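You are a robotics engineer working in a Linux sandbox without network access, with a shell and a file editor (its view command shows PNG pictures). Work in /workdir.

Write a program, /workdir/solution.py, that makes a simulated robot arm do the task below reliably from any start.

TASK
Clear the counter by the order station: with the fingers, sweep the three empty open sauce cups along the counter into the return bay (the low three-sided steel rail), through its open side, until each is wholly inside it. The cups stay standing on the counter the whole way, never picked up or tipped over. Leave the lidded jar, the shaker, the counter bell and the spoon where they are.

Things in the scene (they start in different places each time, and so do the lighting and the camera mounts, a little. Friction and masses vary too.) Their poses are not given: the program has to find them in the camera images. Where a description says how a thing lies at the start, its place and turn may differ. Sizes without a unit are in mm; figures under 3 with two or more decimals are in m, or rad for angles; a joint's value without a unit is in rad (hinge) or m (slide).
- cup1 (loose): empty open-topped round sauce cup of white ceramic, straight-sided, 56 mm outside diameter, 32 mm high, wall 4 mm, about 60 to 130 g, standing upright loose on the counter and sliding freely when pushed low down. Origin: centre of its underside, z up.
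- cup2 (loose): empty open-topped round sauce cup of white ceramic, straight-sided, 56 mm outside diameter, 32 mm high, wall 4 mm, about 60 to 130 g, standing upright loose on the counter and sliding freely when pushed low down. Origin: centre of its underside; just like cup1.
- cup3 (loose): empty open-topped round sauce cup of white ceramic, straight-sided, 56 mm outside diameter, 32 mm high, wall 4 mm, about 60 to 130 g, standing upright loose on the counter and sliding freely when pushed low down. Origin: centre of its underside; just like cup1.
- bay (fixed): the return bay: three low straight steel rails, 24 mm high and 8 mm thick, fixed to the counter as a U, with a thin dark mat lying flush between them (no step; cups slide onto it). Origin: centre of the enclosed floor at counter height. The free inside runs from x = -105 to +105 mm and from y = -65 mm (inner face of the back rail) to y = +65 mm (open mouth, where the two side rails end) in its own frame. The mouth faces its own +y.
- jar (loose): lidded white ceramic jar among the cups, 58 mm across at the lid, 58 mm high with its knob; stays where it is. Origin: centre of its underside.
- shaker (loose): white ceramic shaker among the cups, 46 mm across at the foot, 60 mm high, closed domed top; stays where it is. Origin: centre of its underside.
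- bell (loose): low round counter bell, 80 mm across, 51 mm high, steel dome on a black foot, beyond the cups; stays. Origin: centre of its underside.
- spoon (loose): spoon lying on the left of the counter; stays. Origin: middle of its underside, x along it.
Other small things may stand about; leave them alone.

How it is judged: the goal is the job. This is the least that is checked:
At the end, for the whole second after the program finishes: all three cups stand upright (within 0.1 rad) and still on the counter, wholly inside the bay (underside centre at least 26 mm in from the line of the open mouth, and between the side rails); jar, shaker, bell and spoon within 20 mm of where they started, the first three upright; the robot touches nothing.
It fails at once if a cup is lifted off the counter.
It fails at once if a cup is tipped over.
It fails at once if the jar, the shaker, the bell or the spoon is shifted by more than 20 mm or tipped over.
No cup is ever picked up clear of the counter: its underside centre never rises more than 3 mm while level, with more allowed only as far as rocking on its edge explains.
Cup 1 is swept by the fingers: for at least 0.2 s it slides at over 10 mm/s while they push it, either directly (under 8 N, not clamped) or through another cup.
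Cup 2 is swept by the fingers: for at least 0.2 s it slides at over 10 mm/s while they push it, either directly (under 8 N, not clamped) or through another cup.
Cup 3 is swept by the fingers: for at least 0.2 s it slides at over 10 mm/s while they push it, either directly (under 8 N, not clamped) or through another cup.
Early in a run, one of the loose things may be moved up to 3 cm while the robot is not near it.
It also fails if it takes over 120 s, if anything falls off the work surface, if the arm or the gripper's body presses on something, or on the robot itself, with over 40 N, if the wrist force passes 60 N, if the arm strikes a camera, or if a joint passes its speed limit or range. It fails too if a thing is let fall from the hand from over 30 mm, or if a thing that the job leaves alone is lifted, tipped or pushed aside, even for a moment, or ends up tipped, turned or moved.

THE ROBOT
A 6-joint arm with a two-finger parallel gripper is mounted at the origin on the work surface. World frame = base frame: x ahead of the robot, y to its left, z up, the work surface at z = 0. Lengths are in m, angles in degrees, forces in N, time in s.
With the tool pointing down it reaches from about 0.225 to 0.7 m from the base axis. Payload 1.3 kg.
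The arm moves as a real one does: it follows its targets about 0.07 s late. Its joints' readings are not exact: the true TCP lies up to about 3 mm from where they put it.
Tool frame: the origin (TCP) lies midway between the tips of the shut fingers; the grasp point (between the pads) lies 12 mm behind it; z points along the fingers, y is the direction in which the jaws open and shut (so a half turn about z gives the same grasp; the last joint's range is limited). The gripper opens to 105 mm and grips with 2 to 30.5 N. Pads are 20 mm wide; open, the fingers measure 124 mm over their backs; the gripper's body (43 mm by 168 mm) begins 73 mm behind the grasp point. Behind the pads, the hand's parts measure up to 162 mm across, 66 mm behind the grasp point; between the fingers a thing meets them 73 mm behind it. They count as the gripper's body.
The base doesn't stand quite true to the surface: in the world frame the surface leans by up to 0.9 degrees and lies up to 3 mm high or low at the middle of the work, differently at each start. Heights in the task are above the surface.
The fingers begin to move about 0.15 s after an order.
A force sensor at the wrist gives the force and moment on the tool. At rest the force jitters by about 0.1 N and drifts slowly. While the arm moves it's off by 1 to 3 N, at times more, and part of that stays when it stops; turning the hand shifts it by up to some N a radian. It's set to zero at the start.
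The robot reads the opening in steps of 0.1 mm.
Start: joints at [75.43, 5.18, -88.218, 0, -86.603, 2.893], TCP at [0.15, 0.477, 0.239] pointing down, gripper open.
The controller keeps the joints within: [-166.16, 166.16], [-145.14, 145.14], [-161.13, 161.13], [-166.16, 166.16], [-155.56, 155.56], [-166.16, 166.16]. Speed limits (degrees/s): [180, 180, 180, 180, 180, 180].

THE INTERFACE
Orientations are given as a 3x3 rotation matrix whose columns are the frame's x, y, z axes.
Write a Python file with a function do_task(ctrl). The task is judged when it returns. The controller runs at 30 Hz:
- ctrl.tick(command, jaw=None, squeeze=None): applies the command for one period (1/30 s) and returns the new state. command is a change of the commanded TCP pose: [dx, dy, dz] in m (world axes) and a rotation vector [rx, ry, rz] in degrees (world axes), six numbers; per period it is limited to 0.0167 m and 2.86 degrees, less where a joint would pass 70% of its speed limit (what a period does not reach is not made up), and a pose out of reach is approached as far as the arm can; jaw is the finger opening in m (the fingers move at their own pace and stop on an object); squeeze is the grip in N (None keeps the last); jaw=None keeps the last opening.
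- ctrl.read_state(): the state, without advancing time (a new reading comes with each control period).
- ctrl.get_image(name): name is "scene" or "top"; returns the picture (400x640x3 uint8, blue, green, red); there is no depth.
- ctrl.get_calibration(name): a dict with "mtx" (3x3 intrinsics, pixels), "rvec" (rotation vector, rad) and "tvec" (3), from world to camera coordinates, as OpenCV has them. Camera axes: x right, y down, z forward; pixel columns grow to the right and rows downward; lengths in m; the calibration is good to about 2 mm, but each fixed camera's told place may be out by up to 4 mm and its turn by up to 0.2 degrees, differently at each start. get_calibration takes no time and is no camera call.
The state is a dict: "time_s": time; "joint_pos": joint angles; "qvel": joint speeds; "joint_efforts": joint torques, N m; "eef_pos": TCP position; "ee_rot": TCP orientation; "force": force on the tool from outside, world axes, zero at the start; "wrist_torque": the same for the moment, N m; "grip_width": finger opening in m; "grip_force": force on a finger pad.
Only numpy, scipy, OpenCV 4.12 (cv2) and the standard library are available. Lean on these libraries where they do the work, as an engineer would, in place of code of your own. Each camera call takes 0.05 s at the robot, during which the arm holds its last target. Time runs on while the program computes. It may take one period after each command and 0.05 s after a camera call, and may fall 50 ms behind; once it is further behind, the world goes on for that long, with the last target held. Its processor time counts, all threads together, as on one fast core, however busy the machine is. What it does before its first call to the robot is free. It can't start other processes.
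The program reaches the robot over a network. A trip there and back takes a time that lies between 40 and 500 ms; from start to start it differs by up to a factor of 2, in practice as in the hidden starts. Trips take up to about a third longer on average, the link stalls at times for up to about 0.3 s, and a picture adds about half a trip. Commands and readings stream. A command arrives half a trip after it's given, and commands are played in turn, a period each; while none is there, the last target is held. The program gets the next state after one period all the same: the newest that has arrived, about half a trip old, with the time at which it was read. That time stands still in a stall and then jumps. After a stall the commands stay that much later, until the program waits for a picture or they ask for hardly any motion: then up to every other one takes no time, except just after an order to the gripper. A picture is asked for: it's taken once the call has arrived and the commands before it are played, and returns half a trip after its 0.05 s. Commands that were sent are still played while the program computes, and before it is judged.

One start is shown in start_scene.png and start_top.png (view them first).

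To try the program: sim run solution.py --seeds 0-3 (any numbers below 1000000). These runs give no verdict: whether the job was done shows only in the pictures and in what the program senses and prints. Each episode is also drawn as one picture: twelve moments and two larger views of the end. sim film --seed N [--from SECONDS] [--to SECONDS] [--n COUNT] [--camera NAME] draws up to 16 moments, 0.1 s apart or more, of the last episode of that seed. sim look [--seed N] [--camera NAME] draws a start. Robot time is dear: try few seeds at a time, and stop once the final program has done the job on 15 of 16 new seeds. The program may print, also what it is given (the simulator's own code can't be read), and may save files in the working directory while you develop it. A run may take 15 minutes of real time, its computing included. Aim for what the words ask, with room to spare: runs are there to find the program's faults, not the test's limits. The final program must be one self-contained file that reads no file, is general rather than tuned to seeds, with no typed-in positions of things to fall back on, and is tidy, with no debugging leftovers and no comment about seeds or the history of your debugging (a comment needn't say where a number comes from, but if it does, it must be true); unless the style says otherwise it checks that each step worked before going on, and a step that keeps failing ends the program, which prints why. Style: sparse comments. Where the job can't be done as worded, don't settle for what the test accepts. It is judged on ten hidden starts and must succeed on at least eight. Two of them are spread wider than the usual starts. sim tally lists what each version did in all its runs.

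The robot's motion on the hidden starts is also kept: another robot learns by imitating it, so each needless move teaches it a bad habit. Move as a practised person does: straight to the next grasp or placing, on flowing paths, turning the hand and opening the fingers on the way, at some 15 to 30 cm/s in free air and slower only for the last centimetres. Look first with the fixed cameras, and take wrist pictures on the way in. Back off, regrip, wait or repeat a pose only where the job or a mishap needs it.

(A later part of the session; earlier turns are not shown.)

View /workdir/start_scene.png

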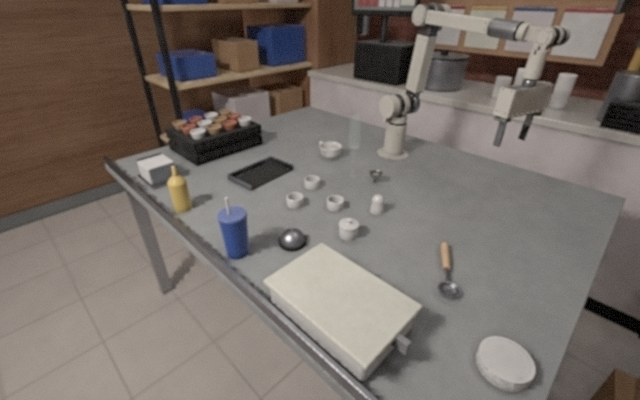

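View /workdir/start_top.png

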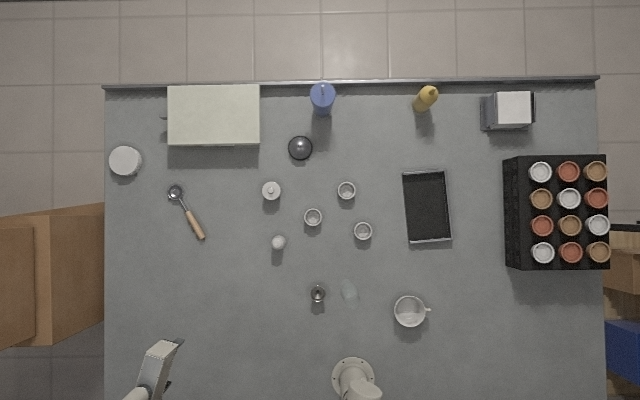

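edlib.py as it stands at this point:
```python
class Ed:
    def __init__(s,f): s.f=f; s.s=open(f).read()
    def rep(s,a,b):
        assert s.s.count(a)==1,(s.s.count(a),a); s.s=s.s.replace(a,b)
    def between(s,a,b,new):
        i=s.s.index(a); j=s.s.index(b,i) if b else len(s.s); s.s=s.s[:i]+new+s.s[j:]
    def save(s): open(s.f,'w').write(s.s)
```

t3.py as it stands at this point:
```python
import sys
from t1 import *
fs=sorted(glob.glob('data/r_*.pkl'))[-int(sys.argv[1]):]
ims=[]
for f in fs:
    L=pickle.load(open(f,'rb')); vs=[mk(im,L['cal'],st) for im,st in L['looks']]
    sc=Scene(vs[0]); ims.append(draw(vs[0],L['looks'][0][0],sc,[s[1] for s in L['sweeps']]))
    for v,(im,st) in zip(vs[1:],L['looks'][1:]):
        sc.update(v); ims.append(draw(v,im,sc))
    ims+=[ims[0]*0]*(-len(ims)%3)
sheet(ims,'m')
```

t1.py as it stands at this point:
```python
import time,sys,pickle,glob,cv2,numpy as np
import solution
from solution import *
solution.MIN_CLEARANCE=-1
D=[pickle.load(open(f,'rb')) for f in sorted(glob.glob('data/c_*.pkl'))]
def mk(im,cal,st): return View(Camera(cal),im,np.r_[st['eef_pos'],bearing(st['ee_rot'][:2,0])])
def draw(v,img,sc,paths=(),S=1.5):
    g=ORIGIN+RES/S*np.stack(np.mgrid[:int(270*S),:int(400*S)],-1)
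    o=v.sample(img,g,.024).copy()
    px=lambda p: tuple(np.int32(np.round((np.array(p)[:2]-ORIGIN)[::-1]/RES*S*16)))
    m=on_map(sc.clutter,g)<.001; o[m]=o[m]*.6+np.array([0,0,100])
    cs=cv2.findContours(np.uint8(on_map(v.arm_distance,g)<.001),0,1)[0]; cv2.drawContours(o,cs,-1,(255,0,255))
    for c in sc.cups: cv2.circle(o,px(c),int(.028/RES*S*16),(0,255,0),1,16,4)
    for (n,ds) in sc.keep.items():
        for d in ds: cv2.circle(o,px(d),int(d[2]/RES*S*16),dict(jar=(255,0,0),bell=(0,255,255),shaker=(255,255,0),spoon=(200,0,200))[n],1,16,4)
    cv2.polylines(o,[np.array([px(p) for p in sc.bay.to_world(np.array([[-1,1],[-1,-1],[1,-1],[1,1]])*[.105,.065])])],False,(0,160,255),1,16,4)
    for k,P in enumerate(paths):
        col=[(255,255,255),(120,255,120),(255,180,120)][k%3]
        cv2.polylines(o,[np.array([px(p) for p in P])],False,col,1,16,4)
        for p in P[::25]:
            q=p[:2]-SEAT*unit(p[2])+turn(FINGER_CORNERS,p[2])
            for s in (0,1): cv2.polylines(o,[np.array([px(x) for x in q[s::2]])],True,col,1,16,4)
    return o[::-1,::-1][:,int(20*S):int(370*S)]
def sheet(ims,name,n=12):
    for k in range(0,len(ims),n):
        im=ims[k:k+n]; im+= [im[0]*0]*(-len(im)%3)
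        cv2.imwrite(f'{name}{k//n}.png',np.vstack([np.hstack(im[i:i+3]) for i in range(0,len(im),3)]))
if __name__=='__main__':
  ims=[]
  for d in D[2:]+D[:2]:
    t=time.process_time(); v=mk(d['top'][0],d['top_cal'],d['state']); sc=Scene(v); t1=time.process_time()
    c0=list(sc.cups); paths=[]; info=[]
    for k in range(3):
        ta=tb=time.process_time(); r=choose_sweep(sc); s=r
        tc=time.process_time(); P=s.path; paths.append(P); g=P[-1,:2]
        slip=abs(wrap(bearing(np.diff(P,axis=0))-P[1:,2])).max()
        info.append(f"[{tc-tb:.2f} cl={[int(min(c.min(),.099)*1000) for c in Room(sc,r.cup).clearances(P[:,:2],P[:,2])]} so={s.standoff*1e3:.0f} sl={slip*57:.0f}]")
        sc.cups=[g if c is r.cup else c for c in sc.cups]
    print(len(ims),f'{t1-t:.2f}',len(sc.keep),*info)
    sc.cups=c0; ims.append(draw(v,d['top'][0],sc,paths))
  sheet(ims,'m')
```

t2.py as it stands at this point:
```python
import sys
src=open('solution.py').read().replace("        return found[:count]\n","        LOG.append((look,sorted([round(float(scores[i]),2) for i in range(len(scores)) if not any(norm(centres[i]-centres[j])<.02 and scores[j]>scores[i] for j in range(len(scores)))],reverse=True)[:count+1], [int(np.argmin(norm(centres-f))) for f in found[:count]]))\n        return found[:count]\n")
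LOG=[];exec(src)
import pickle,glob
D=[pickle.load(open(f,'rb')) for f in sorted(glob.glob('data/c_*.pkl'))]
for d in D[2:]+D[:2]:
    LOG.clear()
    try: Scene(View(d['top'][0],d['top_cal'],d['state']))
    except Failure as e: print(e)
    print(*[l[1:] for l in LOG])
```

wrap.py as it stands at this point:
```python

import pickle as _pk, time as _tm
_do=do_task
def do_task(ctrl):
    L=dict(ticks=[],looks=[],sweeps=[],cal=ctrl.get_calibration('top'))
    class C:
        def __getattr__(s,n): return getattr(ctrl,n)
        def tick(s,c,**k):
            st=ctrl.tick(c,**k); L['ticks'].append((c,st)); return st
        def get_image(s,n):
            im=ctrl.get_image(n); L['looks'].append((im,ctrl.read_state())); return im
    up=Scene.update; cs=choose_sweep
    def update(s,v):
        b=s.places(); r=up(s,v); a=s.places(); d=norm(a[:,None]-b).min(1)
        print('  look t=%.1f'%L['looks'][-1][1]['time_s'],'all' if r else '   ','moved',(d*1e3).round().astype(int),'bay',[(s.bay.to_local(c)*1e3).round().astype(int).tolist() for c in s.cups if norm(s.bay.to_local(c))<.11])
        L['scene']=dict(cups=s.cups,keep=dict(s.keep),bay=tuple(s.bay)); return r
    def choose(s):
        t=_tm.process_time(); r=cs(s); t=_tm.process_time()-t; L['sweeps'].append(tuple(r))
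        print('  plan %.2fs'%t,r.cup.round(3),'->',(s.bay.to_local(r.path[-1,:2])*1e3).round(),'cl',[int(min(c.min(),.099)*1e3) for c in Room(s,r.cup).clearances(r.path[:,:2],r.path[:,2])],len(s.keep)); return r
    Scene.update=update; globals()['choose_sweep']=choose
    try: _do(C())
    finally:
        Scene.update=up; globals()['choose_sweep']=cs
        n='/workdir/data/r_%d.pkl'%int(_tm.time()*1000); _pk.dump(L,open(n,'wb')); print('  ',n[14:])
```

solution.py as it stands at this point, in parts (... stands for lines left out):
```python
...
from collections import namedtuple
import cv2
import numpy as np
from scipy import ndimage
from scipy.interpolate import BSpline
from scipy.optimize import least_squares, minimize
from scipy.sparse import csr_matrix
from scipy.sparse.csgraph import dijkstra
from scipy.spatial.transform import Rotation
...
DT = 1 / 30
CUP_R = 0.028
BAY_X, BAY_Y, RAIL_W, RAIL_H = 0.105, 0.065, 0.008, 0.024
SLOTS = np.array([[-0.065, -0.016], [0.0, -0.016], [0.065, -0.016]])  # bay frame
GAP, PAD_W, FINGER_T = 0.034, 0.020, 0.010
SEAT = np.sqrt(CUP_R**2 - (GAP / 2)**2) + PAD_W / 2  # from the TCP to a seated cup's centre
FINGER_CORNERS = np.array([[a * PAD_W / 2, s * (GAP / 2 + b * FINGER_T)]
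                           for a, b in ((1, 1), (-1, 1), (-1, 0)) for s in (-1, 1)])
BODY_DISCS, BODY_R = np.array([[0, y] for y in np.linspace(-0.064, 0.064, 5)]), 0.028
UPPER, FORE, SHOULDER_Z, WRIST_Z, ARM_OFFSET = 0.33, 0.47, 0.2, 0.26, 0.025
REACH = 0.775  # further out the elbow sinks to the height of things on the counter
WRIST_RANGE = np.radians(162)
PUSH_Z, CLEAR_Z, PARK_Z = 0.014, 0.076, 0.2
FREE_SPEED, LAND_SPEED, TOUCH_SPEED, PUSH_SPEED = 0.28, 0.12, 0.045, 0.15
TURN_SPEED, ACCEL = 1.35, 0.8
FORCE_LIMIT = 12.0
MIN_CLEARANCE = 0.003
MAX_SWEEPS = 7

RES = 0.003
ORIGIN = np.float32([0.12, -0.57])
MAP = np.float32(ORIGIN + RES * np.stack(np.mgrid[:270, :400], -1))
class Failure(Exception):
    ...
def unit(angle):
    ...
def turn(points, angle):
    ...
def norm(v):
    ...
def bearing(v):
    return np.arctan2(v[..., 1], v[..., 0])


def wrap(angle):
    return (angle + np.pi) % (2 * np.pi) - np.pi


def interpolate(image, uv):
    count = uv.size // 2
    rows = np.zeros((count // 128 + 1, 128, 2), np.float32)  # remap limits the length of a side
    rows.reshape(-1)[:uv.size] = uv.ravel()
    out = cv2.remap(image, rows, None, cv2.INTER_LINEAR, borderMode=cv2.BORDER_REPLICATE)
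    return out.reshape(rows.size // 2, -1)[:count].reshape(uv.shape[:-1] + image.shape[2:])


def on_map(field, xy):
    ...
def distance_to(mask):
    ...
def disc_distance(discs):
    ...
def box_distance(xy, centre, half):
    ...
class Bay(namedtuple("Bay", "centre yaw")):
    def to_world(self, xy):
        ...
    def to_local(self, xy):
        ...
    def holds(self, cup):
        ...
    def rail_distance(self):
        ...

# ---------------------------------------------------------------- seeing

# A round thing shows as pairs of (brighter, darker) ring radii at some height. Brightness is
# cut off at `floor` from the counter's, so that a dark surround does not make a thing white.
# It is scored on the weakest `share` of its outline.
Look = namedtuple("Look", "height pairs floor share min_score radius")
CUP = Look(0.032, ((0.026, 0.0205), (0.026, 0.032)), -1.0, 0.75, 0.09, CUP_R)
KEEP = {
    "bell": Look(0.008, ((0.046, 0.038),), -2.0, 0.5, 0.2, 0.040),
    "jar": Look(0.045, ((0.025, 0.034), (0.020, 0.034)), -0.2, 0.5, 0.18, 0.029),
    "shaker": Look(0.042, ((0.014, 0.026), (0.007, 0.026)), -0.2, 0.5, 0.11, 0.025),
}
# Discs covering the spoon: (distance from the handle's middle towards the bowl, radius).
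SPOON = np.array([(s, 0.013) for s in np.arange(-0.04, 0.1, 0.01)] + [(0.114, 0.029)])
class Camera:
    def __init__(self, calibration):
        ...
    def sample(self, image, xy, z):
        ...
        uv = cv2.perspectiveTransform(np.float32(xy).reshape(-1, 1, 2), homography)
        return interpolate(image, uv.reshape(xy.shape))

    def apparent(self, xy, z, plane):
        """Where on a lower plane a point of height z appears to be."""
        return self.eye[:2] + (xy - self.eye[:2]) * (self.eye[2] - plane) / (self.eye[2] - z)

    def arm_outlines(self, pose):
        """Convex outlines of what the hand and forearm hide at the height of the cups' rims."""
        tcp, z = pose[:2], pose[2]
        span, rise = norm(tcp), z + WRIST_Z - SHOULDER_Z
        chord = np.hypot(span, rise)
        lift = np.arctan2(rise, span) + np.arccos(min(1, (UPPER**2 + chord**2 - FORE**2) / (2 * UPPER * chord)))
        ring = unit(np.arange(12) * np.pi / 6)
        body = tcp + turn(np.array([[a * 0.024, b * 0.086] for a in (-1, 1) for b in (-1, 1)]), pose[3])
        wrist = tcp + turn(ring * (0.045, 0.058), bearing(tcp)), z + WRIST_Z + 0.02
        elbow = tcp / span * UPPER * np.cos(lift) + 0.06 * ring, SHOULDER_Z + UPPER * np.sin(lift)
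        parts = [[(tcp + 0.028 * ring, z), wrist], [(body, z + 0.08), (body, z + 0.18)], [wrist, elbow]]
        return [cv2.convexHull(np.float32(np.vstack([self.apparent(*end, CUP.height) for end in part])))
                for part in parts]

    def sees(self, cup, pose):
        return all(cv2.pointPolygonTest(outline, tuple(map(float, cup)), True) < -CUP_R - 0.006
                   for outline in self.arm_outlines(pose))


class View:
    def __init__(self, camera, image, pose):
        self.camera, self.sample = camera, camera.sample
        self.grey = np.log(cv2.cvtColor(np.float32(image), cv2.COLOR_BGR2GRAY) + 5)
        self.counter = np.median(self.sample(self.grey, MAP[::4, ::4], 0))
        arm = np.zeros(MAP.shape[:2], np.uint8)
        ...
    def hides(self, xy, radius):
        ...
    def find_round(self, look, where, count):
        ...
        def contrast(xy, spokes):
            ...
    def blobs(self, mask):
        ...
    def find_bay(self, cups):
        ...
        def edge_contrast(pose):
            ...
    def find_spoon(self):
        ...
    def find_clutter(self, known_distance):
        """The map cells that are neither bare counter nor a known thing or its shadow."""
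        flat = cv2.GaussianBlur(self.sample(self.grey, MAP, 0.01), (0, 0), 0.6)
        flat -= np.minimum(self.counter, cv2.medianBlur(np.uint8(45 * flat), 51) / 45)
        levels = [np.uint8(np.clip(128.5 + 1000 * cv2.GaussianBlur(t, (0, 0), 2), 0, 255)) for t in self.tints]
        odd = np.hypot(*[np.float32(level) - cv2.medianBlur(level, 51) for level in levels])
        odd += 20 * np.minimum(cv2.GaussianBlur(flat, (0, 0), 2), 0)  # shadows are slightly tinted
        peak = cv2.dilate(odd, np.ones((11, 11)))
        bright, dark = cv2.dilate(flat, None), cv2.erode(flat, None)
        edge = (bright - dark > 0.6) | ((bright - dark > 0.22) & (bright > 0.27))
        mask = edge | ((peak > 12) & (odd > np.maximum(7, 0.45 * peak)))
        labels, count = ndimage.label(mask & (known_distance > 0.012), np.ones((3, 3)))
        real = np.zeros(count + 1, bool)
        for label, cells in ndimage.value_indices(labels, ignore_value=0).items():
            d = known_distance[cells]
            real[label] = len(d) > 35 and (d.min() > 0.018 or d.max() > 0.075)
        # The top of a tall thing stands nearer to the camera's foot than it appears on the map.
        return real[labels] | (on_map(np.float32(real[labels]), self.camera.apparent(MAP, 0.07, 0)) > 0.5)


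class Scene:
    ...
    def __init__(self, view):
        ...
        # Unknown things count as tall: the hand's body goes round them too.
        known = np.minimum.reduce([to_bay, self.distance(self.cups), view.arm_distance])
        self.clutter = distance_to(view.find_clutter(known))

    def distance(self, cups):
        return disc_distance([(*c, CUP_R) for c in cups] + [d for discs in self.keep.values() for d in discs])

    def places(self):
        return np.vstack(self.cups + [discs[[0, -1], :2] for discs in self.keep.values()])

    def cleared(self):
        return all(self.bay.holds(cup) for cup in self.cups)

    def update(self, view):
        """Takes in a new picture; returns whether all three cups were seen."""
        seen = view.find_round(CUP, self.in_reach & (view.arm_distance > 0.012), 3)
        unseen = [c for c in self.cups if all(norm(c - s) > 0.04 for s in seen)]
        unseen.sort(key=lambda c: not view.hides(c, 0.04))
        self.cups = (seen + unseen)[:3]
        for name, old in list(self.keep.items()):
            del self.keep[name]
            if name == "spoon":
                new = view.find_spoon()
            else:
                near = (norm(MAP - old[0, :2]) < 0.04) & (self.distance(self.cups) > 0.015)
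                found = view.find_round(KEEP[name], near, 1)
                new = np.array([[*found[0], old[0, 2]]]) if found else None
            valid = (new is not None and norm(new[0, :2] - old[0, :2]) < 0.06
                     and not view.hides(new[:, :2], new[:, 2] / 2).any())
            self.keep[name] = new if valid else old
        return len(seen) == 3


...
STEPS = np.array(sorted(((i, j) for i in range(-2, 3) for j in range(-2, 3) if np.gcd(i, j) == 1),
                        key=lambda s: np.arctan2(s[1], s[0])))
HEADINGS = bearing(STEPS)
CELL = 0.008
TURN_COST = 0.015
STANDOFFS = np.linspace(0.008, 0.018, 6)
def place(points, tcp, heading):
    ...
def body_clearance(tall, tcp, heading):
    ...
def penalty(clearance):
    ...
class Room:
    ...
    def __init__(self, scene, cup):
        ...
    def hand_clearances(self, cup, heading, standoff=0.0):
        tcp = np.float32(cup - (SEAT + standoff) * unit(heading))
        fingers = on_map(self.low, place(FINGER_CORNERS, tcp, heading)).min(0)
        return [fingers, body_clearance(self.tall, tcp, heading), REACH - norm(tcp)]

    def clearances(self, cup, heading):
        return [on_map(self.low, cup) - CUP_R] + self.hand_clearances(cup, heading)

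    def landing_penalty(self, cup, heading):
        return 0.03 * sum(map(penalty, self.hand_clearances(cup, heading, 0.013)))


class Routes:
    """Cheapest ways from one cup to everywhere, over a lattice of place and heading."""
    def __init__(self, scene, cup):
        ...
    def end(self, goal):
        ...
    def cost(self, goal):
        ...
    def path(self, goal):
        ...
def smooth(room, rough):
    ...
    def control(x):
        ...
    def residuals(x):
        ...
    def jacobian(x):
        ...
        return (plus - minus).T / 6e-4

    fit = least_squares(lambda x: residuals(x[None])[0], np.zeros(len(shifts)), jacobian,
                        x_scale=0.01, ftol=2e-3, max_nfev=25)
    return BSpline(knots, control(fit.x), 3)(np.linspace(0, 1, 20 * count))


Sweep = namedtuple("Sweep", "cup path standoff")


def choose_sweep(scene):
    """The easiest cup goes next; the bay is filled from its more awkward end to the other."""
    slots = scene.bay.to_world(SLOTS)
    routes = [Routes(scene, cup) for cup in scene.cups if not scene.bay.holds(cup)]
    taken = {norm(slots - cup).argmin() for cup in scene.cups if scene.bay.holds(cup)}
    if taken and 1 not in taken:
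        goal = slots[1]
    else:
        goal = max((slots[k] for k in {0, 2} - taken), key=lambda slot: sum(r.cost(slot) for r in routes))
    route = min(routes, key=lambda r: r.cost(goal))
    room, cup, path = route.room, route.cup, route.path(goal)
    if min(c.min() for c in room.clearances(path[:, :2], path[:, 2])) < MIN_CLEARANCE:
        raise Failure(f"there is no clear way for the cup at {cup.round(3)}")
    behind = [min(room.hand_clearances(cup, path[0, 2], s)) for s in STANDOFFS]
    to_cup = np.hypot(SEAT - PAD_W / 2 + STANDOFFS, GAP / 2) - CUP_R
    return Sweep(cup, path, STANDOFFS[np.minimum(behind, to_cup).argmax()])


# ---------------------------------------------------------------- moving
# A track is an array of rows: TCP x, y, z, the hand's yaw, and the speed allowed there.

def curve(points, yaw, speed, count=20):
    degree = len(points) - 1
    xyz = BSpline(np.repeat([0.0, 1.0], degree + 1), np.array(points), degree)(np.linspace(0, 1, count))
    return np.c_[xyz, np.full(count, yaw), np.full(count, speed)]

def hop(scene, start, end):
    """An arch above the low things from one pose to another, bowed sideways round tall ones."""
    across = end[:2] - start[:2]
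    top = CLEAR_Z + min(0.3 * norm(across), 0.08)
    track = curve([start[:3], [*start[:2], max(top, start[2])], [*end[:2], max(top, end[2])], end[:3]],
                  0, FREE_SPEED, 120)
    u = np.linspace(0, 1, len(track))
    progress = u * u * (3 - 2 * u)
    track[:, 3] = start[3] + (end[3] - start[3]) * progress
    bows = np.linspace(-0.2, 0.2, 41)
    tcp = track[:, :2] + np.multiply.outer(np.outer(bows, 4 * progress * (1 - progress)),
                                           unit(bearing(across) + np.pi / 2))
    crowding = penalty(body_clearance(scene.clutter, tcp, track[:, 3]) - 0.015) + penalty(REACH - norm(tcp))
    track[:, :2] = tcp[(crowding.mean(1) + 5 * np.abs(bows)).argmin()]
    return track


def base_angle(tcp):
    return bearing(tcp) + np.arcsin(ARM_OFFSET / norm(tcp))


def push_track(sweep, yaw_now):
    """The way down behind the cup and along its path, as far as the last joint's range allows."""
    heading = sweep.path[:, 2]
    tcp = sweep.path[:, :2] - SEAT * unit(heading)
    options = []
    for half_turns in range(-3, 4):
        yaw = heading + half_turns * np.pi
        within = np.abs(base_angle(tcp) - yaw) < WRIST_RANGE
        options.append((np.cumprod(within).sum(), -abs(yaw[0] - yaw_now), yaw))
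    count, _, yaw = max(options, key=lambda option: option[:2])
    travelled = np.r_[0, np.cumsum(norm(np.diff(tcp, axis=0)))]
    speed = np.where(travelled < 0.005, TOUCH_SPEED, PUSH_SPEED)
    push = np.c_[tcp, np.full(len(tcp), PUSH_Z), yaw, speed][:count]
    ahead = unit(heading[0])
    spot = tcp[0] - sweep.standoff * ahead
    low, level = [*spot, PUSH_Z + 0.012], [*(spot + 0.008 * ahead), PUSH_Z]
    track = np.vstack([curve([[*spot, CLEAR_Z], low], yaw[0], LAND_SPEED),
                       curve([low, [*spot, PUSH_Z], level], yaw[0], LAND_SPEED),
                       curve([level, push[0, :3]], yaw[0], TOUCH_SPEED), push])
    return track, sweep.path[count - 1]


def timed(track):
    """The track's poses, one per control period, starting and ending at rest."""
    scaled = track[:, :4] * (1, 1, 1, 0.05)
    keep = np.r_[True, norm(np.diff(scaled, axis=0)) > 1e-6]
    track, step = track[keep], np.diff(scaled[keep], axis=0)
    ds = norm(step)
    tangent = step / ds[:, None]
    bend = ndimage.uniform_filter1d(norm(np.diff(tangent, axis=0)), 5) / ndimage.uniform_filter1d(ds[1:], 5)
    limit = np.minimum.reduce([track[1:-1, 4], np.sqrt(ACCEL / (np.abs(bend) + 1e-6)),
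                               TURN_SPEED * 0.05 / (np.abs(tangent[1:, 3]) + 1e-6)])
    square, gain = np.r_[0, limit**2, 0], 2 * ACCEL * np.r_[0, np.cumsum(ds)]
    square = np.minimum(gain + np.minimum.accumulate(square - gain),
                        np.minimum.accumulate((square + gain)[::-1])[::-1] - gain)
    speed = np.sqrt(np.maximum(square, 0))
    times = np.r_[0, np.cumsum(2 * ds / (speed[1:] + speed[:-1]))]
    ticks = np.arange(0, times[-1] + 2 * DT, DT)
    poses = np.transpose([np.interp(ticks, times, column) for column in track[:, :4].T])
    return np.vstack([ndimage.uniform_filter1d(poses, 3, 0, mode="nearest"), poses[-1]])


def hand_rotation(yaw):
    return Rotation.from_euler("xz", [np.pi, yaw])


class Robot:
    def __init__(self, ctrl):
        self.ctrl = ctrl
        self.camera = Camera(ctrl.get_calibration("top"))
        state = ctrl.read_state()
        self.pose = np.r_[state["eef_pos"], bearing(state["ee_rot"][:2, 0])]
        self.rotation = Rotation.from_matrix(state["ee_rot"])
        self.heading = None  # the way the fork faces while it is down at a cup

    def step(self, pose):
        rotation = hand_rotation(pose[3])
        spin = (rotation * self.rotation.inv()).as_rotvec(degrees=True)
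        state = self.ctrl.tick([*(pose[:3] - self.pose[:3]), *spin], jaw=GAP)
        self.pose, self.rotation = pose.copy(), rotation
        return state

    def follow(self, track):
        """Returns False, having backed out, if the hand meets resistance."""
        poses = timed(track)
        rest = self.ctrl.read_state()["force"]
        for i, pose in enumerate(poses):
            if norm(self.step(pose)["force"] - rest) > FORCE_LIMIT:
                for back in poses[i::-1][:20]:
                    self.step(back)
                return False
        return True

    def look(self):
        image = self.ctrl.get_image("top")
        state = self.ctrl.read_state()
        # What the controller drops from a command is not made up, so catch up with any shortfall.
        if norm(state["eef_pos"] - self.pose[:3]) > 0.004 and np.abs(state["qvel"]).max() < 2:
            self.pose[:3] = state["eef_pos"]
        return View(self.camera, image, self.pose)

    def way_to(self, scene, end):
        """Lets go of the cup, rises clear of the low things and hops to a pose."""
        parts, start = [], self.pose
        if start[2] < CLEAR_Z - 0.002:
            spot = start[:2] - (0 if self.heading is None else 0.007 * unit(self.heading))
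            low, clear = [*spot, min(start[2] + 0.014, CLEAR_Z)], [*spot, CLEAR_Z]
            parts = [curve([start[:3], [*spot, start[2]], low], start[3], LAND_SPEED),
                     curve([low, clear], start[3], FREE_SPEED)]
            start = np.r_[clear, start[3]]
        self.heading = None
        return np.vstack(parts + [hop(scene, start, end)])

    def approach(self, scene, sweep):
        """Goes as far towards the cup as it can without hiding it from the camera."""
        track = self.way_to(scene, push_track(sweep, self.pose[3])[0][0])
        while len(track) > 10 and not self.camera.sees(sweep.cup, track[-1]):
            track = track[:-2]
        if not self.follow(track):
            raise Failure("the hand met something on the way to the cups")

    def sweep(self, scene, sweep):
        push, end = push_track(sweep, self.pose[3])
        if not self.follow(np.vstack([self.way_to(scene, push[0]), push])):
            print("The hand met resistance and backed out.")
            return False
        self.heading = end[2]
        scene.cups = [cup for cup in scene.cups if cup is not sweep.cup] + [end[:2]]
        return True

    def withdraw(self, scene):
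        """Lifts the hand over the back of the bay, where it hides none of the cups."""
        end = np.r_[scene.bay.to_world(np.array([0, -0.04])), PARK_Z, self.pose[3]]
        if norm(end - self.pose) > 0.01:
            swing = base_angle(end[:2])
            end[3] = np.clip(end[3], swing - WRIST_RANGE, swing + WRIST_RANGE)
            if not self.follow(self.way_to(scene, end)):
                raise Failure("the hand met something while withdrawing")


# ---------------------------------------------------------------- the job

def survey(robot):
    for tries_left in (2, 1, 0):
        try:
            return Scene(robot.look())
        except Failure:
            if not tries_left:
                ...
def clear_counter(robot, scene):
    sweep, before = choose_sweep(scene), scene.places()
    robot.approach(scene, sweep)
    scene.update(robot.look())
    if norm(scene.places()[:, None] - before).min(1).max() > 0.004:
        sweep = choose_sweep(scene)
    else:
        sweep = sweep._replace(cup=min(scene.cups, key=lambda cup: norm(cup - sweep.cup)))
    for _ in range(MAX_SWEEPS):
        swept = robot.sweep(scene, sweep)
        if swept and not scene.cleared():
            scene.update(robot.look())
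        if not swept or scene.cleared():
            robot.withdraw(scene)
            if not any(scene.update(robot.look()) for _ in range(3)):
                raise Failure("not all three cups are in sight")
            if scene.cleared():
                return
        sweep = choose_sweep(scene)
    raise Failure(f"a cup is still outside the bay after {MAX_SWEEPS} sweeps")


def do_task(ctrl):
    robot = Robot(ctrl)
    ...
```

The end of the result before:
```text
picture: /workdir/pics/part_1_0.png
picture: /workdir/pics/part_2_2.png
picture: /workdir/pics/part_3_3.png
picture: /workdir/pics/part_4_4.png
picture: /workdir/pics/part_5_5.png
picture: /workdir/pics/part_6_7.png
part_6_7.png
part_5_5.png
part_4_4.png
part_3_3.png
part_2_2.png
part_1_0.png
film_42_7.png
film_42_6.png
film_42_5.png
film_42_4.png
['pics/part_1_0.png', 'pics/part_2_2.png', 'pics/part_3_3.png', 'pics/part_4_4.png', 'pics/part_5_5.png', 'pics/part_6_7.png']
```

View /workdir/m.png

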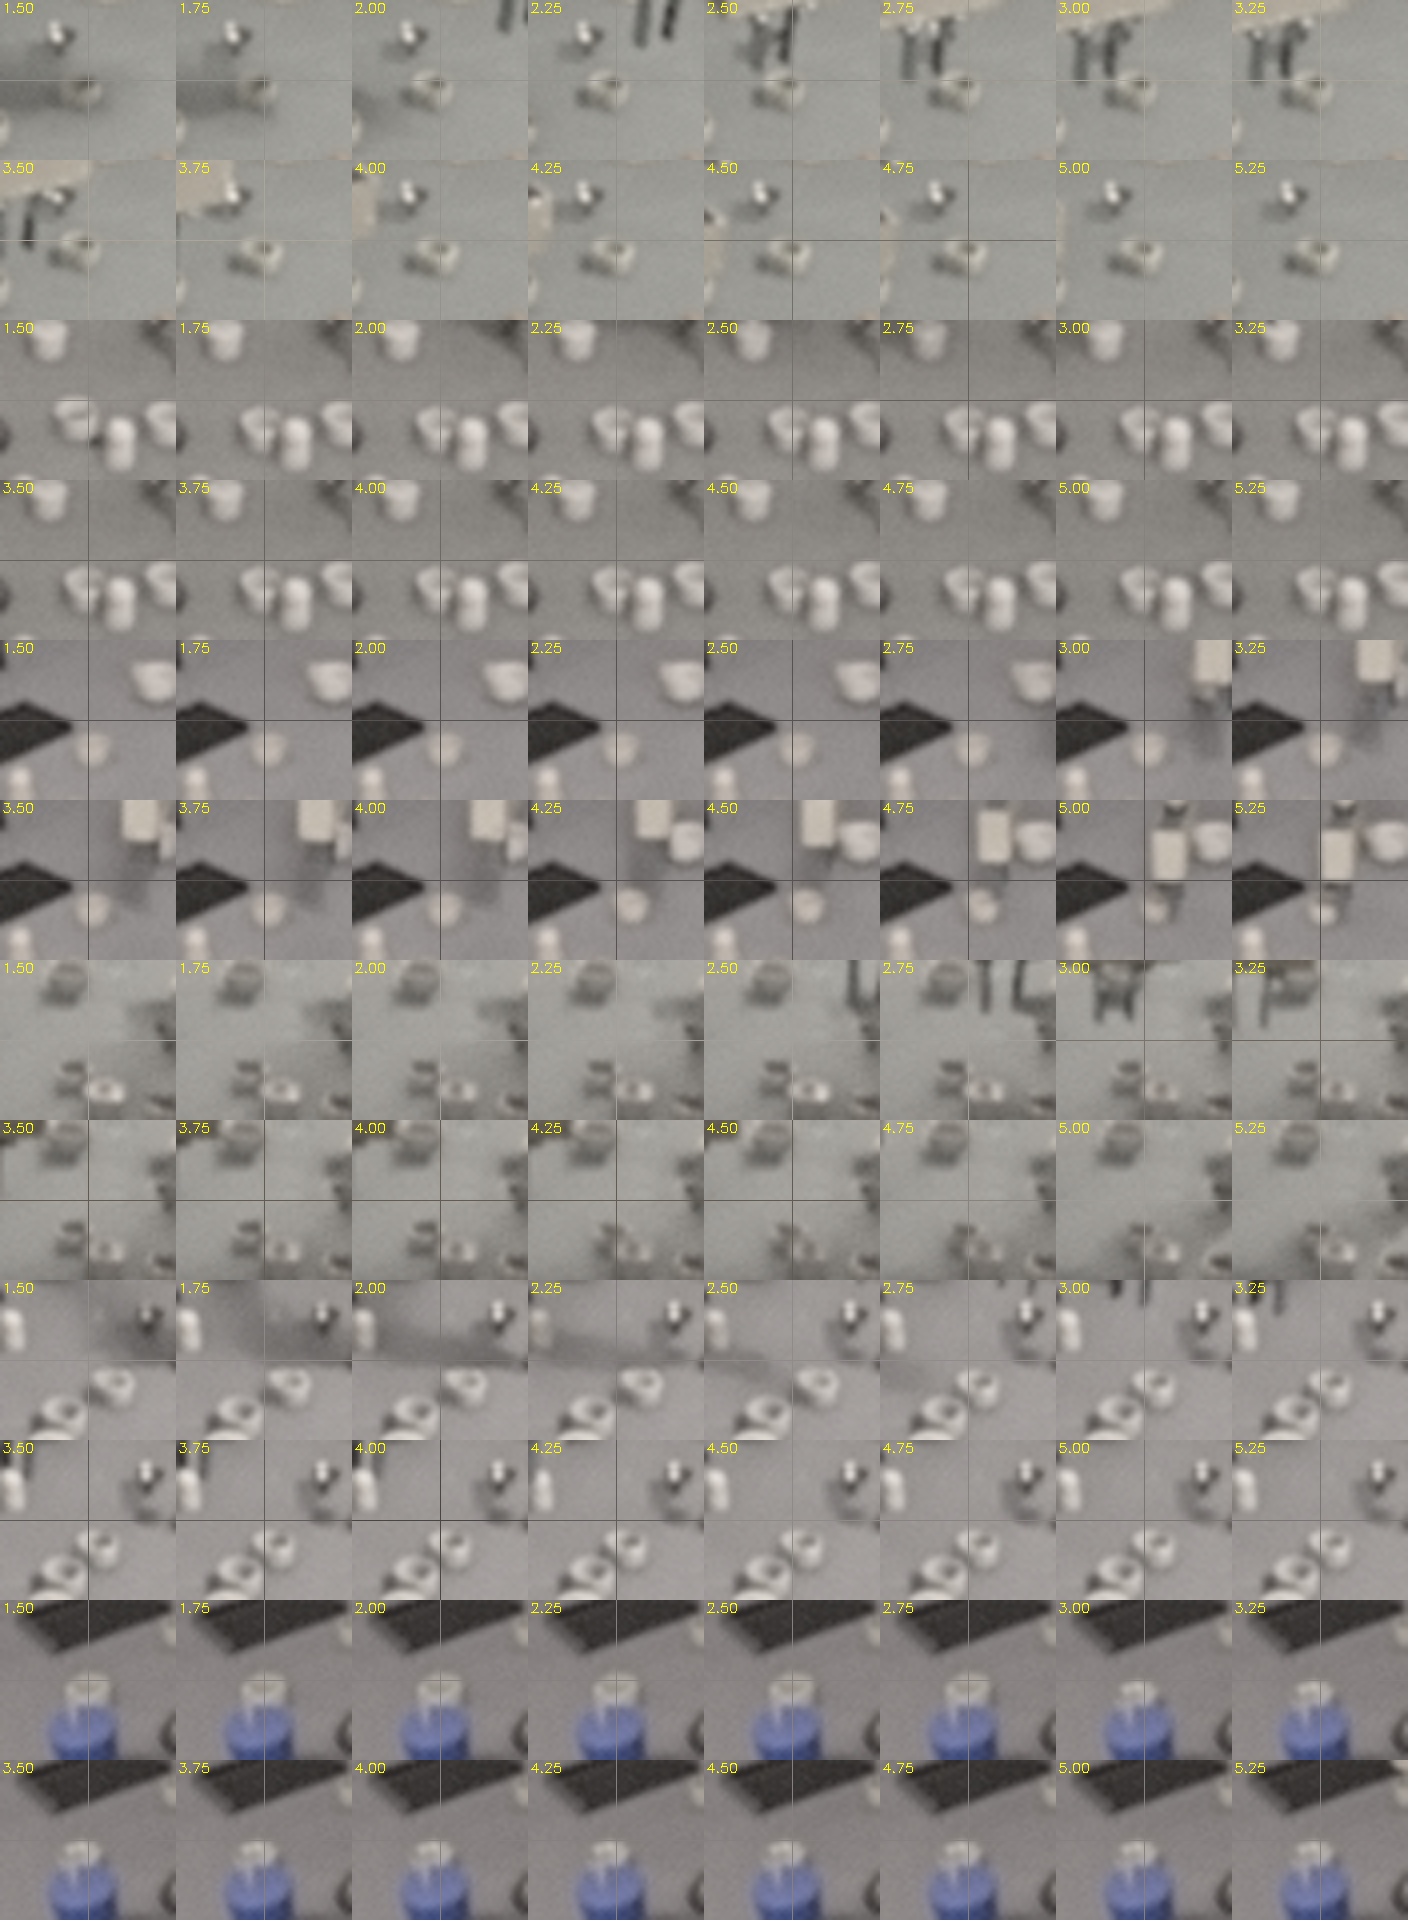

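```bash
cd /workdir; python3 - <<'E'
from edlib import Ed
e=Ed('solution.py')
e.between("    def arm_outlines","    def sees",'''    def arm_outlines(self, pose):
        """Convex outlines of what the hand and forearm hide at the height of the cups' rims."""
        def along_hand(points, height):
            return pose[:2] + height * pose[4:6] + points, pose[2] + height

        ring = unit(np.arange(12) * np.pi / 6)
        body = turn(np.array([[a * 0.024, b * 0.086] for a in (-1, 1) for b in (-1, 1)]), pose[3])
        centre, z = along_hand(0, WRIST_Z)
        swing, span, rise = base_angle(centre), norm(centre), z - SHOULDER_Z
        chord = np.hypot(span, rise)
        lift = np.arctan2(rise, span) + np.arccos(min(1, (UPPER**2 + chord**2 - FORE**2) / (2 * UPPER * chord)))
        wrist = [along_hand(turn(ring * (0.036, 0.056) + (0, ARM_OFFSET), swing), WRIST_Z + h) for h in (-0.02, 0.03)]
        forearm = centre + turn(0.034 * ring + (0, ARM_OFFSET), swing), z + 0.02
        elbow = UPPER * np.cos(lift) * unit(swing) + 0.04 * ring, SHOULDER_Z + UPPER * np.sin(lift)
        parts = [[along_hand(0.029 * ring, h) for h in (0, WRIST_Z)], [along_hand(body, h) for h in (0.08, 0.18)],
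                 wrist, [forearm, elbow]]
        return [cv2.convexHull(np.float32(np.vstack([self.apparent(*end, CUP.height) for end in part])))
                for part in parts]

''')
e.rep('''def base_angle(tcp):
    return bearing(tcp) + np.arcsin(ARM_OFFSET / norm(tcp))


''','')
e.rep("def interpolate(",'''def base_angle(tcp):
    return bearing(tcp) + np.arcsin(ARM_OFFSET / norm(tcp))


def interpolate(''')
e.rep("CUP = Look(0.032, ((0.026, 0.0205), (0.026, 0.032)),","CUP = Look(0.032, ((0.026, 0.0205), (0.026, 0.032), (0.005, 0.032)),")
e.rep("PUSH_Z, CLEAR_Z, PARK_Z = 0.014, 0.076, 0.2","PUSH_Z, HOVER_Z, CLEAR_Z, PARK_Z = 0.014, 0.06, 0.078, 0.2")
e.rep("np.radians(162)","np.radians(160)")
e.between("        flat = cv2.GaussianBlur(self.sample(self.grey, MAP, 0.01)","        odd = np.hypot",'''        unknown = known_distance > 0.012
        flat = cv2.GaussianBlur(self.sample(self.grey, MAP, 0.01), (0, 0), 0.6)
        nearby = cv2.medianBlur(np.uint8(45 * np.where(unknown, flat, self.counter)), 51) / 45
        flat -= np.clip(nearby, self.counter - 0.15, self.counter)
        levels = [np.uint8(np.clip(128.5 + 1000 * unknown * cv2.GaussianBlur(tint, (0, 0), 2), 0, 255))
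                  for tint in self.tints]
''')
e.rep("mask & (known_distance > 0.012)","mask & unknown")
e.between("    def places(self)","    def cleared","")
e.between("        seen = view.find_round(CUP, self.in_reach & (view.arm_distance > 0.012)","        for name, old in",'''        seen = view.find_round(CUP, self.in_reach & (view.arm_distance > 0.015) & (self.clutter > 0.01), 3)
        unseen = [c for c in self.cups if all(norm(c - s) > 0.04 for s in seen)]
        unseen.sort(key=lambda c: (not view.hides(c, 0.06), self.bay.holds(c)))
        self.cups = (seen + unseen)[:3]
''')
e.rep('''    def landing_penalty(''','''    def tightest(self, path):
        return min(c.min() for c in self.clearances(path[:, :2], path[:, 2]))

    def landing_penalty(''')
e.between("    if min(c.min() for c in room.clearances","    to_cup =",'''    # A cup that starts close against something may still be led away from it.
    if room.tightest(path) < min(MIN_CLEARANCE, on_map(room.low, cup) - CUP_R - 0.001):
        raise Failure(f"there is no clear way for the cup at {cup.round(3)}")
    behind = [min(room.hand_clearances(cup, path[0, 2], s)) for s in STANDOFFS]
''')
e.rep('''    return Sweep(cup, path, STANDOFFS[np.minimum(behind, to_cup).argmax()])
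''','''    return Sweep(cup, path, STANDOFFS[np.minimum(behind, to_cup).argmax()], room.tightest(path))


def still_good(scene, sweep):
    cup = scene.nearest_cup(sweep.cup)
    if norm(cup - sweep.cup) > 0.003:
        return False
    room = Room(scene, cup)
    landing = room.hand_clearances(cup, sweep.path[0, 2], sweep.standoff)
    return min(room.tightest(sweep.path), *landing) > min(sweep.clearance, 0.014) - 0.003
''')
e.rep('"cup path standoff")','"cup path standoff clearance")')
e.rep("    def cleared(self):",'''    def nearest_cup(self, xy):
        return min(self.cups, key=lambda cup: norm(cup - xy))

    def cleared(self):''')
e.between("# A track is","def hop(",'''# A pose is the TCP's x, y, z, the hand's yaw and its lean towards x and y.
# A track is an array of poses, each followed by the speed allowed there.

def curve(points, yaw, speed, count=20):
    degree = len(points) - 1
    xyz = BSpline(np.repeat([0.0, 1.0], degree + 1), np.array(points), degree)(np.linspace(0, 1, count))
    return np.c_[xyz, np.tile([yaw, 0, 0, speed], (count, 1))]


''')
e.rep("    track[:, 3] = start[3] + (end[3] - start[3]) * progress\n","    track[:, 3:6] = start[3:6] + np.outer(progress, end[3:6] - start[3:6])\n")
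e.rep("    crowding = penalty(body_clearance(scene.clutter, tcp, track[:, 3]) - 0.015) + penalty(REACH - norm(tcp))",
"""    body = body_clearance(scene.clutter, tcp + 0.12 * track[:, 4:6], track[:, 3])
    crowding = penalty(body - 0.015) + penalty(REACH - norm(tcp))""")
e.rep('''"""The way down behind the cup and along its path, as far as the last joint's range allows."""''','''"""The way down behind the cup and on as far as the last joint allows, and the cup's last pose."""''')
e.rep("np.full(len(tcp), PUSH_Z), yaw, speed]","np.full(len(tcp), PUSH_Z), yaw, np.zeros_like(tcp), speed]")
e.rep("curve([[*spot, CLEAR_Z], low], yaw[0], LAND_SPEED)","curve([[*spot, HOVER_Z], low], yaw[0], LAND_SPEED)")
e.rep("    scaled = track[:, :4] * (1, 1, 1, 0.05)","    scaled = track[:, :6] * (1, 1, 1, LEVER, LEVER, LEVER)")
e.rep("track[1:-1, 4], np","track[1:-1, 6], np")
e.rep("TURN_SPEED * 0.05 / (np.abs(tangent[1:, 3]) + 1e-6)","TURN_SPEED * LEVER / (norm(tangent[1:, 3:]) + 1e-6)")
e.rep("for column in track[:, :4].T","for column in track[:, :6].T")
e.rep("TURN_SPEED, ACCEL = 1.35, 0.8","TURN_SPEED, ACCEL = 1.35, 0.8\nLEVER = 0.05  # a radian of turn counts as this much travel")
e.between("def hand_rotation","    def follow",'''class Robot:
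    def __init__(self, ctrl):
        self.ctrl = ctrl
        self.camera = Camera(ctrl.get_calibration("top"))
        state = ctrl.read_state()
        self.pose = np.r_[state["eef_pos"], bearing(state["ee_rot"][:2, 0]), 0, 0]
        self.rotation = Rotation.from_matrix(state["ee_rot"])
        self.heading = None  # the way the fork faces while it is against a cup

    def step(self, pose):
        rotation = Rotation.from_rotvec([-pose[5], pose[4], 0]) * Rotation.from_euler("xz", [np.pi, pose[3]])
        spin = (rotation * self.rotation.inv()).as_rotvec(degrees=True)
        spin /= max(1, norm(spin) / 2.8)
        state = self.ctrl.tick([*(pose[:3] - self.pose[:3]), *spin], jaw=GAP)
        self.pose, self.rotation = pose.copy(), Rotation.from_rotvec(spin, degrees=True) * self.rotation
        return state

''')
e.between("        if norm(state[\"eef_pos\"] - self.pose[:3])","        return View(",'''        if np.abs(state["qvel"]).max() < 1:
            rotation = Rotation.from_matrix(state["ee_rot"])
            if norm(state["eef_pos"] - self.pose[:3]) > 0.004 or not rotation.approx_equal(self.rotation, 0.02):
                self.pose[:3], self.rotation = state["eef_pos"], rotation
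''')
e.between("    def way_to","    def withdraw",'''    def way_to(self, scene, end):
        """Lets go of the cup, rises clear of the low things, hops across and comes down to a pose."""
        start, up, down = self.pose, [], []
        if start[2] < CLEAR_Z:
            spot = start[:2] - (0 if self.heading is None else 0.007 * unit(self.heading))
            low, clear = [*spot, min(start[2] + 0.014, CLEAR_Z)], [*spot, CLEAR_Z]
            up = [curve([start[:3], [*spot, start[2]], low], start[3], LAND_SPEED),
                  curve([low, clear], start[3], FREE_SPEED)]
            for part in up:
                part[:, 4:6] = start[4:6]
            start = np.r_[clear, start[3:6]]
        if end[2] < CLEAR_Z:
            above = np.r_[end[:2], CLEAR_Z, end[3:6]]
            down, end = [np.c_[np.linspace(above, end[:6], 8), np.full(8, FREE_SPEED)]], above
        self.heading = None
        return np.vstack(up + [hop(scene, start, end)] + down)

    def hover(self, scene, sweep):
        """Goes to just above the landing spot, leaning as little as keeps the cup in sight."""
        upright = push_track(sweep, self.pose[3])[0][0, :6]
        leans = [size * unit(k * np.pi / 6) for size in np.arange(0, 0.41, 0.05) for k in range(12 if size else 1)]
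        poses = (np.r_[upright[:4], lean] for lean in leans
                 if body_clearance(scene.clutter, upright[:2] + 0.12 * lean, upright[3]) > 0.015)
        pose = next((pose for pose in poses if self.camera.sees(sweep.cup, pose)), upright)
        if not self.follow(self.way_to(scene, pose)):
            raise Failure("the hand met something on the way to the cups")

    def sweep(self, scene, sweep):
        track, end = push_track(sweep, self.pose[3])
        if norm(track[0, :4] - self.pose[:4]) < 0.005:
            track[:20, :6] += np.outer(np.linspace(1, 0, 20), self.pose - track[0, :6])
        else:
            track = np.vstack([self.way_to(scene, track[0]), track])
        if not self.follow(track):
            print("The hand met resistance and backed out.")
            return False
        self.heading = end[2]
        swept = scene.nearest_cup(sweep.cup)
        scene.cups = [cup for cup in scene.cups if cup is not swept] + [end[:2]]
        return True

''')
e.rep("PARK_Z, self.pose[3]]","PARK_Z, self.pose[3], 0, 0]")
e.between("    sweep, before =","    for _ in range(MAX_SWEEPS)",'''    sweep = choose_sweep(scene)
    # Things may be shifted while the hand is away, so look again just before the first landing.
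    robot.hover(scene, sweep)
    scene.update(robot.look())
    if not still_good(scene, sweep):
        sweep = choose_sweep(scene)
''')
e.save()
e=Ed('t1.py'); e.rep("bearing(st['ee_rot'][:2,0])]","bearing(st['ee_rot'][:2,0]),-st['ee_rot'][:2,2]]"); e.save()
e=Ed('t2.py'); e.rep("Scene(View(d['top'][0],d['top_cal'],d['state']))","Scene(View(Camera(d['top_cal']),d['top'][0],np.r_[d['state']['eef_pos'],1.27,0,0]))"); e.save()
e=Ed('wrap.py'); e.rep("    def update(s,v):","    Scene.places=lambda s: np.vstack(s.cups+[d[-1,:2] for d in s.keep.values()])\n    def update(s,v):"); e.rep("'bay',[","'lean %.0f'%np.degrees(np.arccos(min(1,-L['looks'][-1][1]['ee_rot'][2,2]))),'bay',["); e.save()
E
export OMP_NUM_THREADS=1 OPENBLAS_NUM_THREADS=1; python3 t2.py | cut -c1-42 | paste - - -; python3 t1.py | cut -c1-150; cp m0.png a0.png; python3 t3.py 6
```

View /workdir/m0.png

```text
([0.28, 0.27, 0.26, -0.0], [0, 2, 1]) ([0.	([0.17, 0.15, 0.09, -0.0], [1, 0, 2]) ([0.	([0.25, 0.24, 0.19, -0.0], [1, 0, 2]) ([0.
([0.31, 0.24, 0.22, 0.01], [0, 2, 1]) ([0.	([0.25, 0.21, 0.2, 0.0], [0, 2, 1]) ([0.53	([0.31, 0.27, 0.2, -0.0], [0, 1, 2]) ([0.6
only 2 cups are in sight	([0.23, 0.17, -0.0, 0.0], [0, 1])	([0.32, 0.3, 0.27, -0.0], [1, 0, 2]) ([0.6
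([0.27, 0.25, 0.23, 0.0], [2, 0, 1]) ([0.6	([0.29, 0.26, 0.25, -0.0], [0, 2, 1]) ([0.	([0.3, 0.29, 0.26, 0.01], [2, 1, 0]) ([0.6
([0.27, 0.21, 0.21, -0.0], [0, 1, 2]) ([0.	([0.31, 0.27, 0.25, 0.01], [0, 1, 2]) ([0.	([0.26, 0.25, 0.21, -0.0], [1, 0, 2]) ([0.
([0.34, 0.33, 0.31, 0.0], [0, 1, 2]) ([0.6	([0.29, 0.27, 0.23, -0.0], [0, 1, 2]) ([0.	([0.25, 0.24, 0.19, 0.01], [2, 0, 1]) ([0.
([0.29, 0.23, 0.22, 0.01], [0, 2, 1]) ([0.	([0.3, 0.27, 0.26, -0.0], [0, 1, 2]) ([0.6	([0.26, 0.25, 0.2, 0.0], [0, 1, 2]) ([0.5,
([0.24, 0.23, 0.23, -0.0], [0, 2, 1]) ([0.	([0.27, 0.25, 0.25, 0.01], [1, 2, 0]) ([0.	([0.3, 0.26, 0.23, 0.0], [1, 0, 2]) ([0.46
([0.27, 0.24, 0.23, 0.0], [1, 0, 2]) ([0.3	([0.27, 0.26, 0.19, 0.0], [0, 1, 2]) ([0.5	([0.27, 0.25, 0.23, 0.03], [1, 2, 0]) ([0.
0 0.56 4 [0.38 cl=[16, 23, 52, 31] so=18 sl=7] [0.23 cl=[15, 27, 80, 99] so=18 sl=3] [0.21 cl=[13, 18, 36, 99] so=18 sl=4]
1 0.45 4 [0.24 cl=[15, 38, 99, 99] so=18 sl=1] [0.25 cl=[14, 17, 51, 99] so=18 sl=8] [0.32 cl=[13, 18, 87, 99] so=18 sl=2]
2 0.44 4 [0.27 cl=[16, 30, 50, 39] so=18 sl=2] [0.23 cl=[15, 25, 67, 99] so=18 sl=5] [0.29 cl=[14, 18, 43, 99] so=18 sl=3]
3 0.45 4 [0.49 cl=[16, 30, 99, 57] so=18 sl=1] [0.42 cl=[15, 20, 95, 99] so=18 sl=6] [0.32 cl=[14, 19, 54, 99] so=18 sl=1]
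4 0.49 4 [0.37 cl=[16, 30, 42, 99] so=18 sl=4] [0.33 cl=[15, 29, 33, 99] so=18 sl=2] [0.33 cl=[14, 18, 21, 37] so=12 sl=6]
5 0.34 4 [0.37 cl=[15, 34, 82, 99] so=18 sl=1] [0.32 cl=[14, 28, 84, 99] so=18 sl=2] [0.27 cl=[13, 18, 54, 62] so=18 sl=2]
Traceback (most recent call last):
  File "/workdir/t1.py", line 31, in <module>
    t=time.process_time(); v=mk(d['top'][0],d['top_cal'],d['state']); sc=Scene(v); t1=time.process_time()
                                                                         ~~~~~^^^
  File "/workdir/solution.py", line 304, in __init__
    raise Failure(f"only {len(self.cups)} cups are in sight")
solution.Failure: only 2 cups are in sight
Traceback (most recent call last):
  File "/workdir/t3.py", line 7, in <module>
    sc=Scene(vs[0]); ims.append(draw(vs[0],L['looks'][0][0],sc,[s[1] for s in L['sweeps']]))
  File "/workdir/solution.py", line 304, in __init__
    raise Failure(f"only {len(self.cups)} cups are in sight")
solution.Failure: only 2 cups are in sight
```

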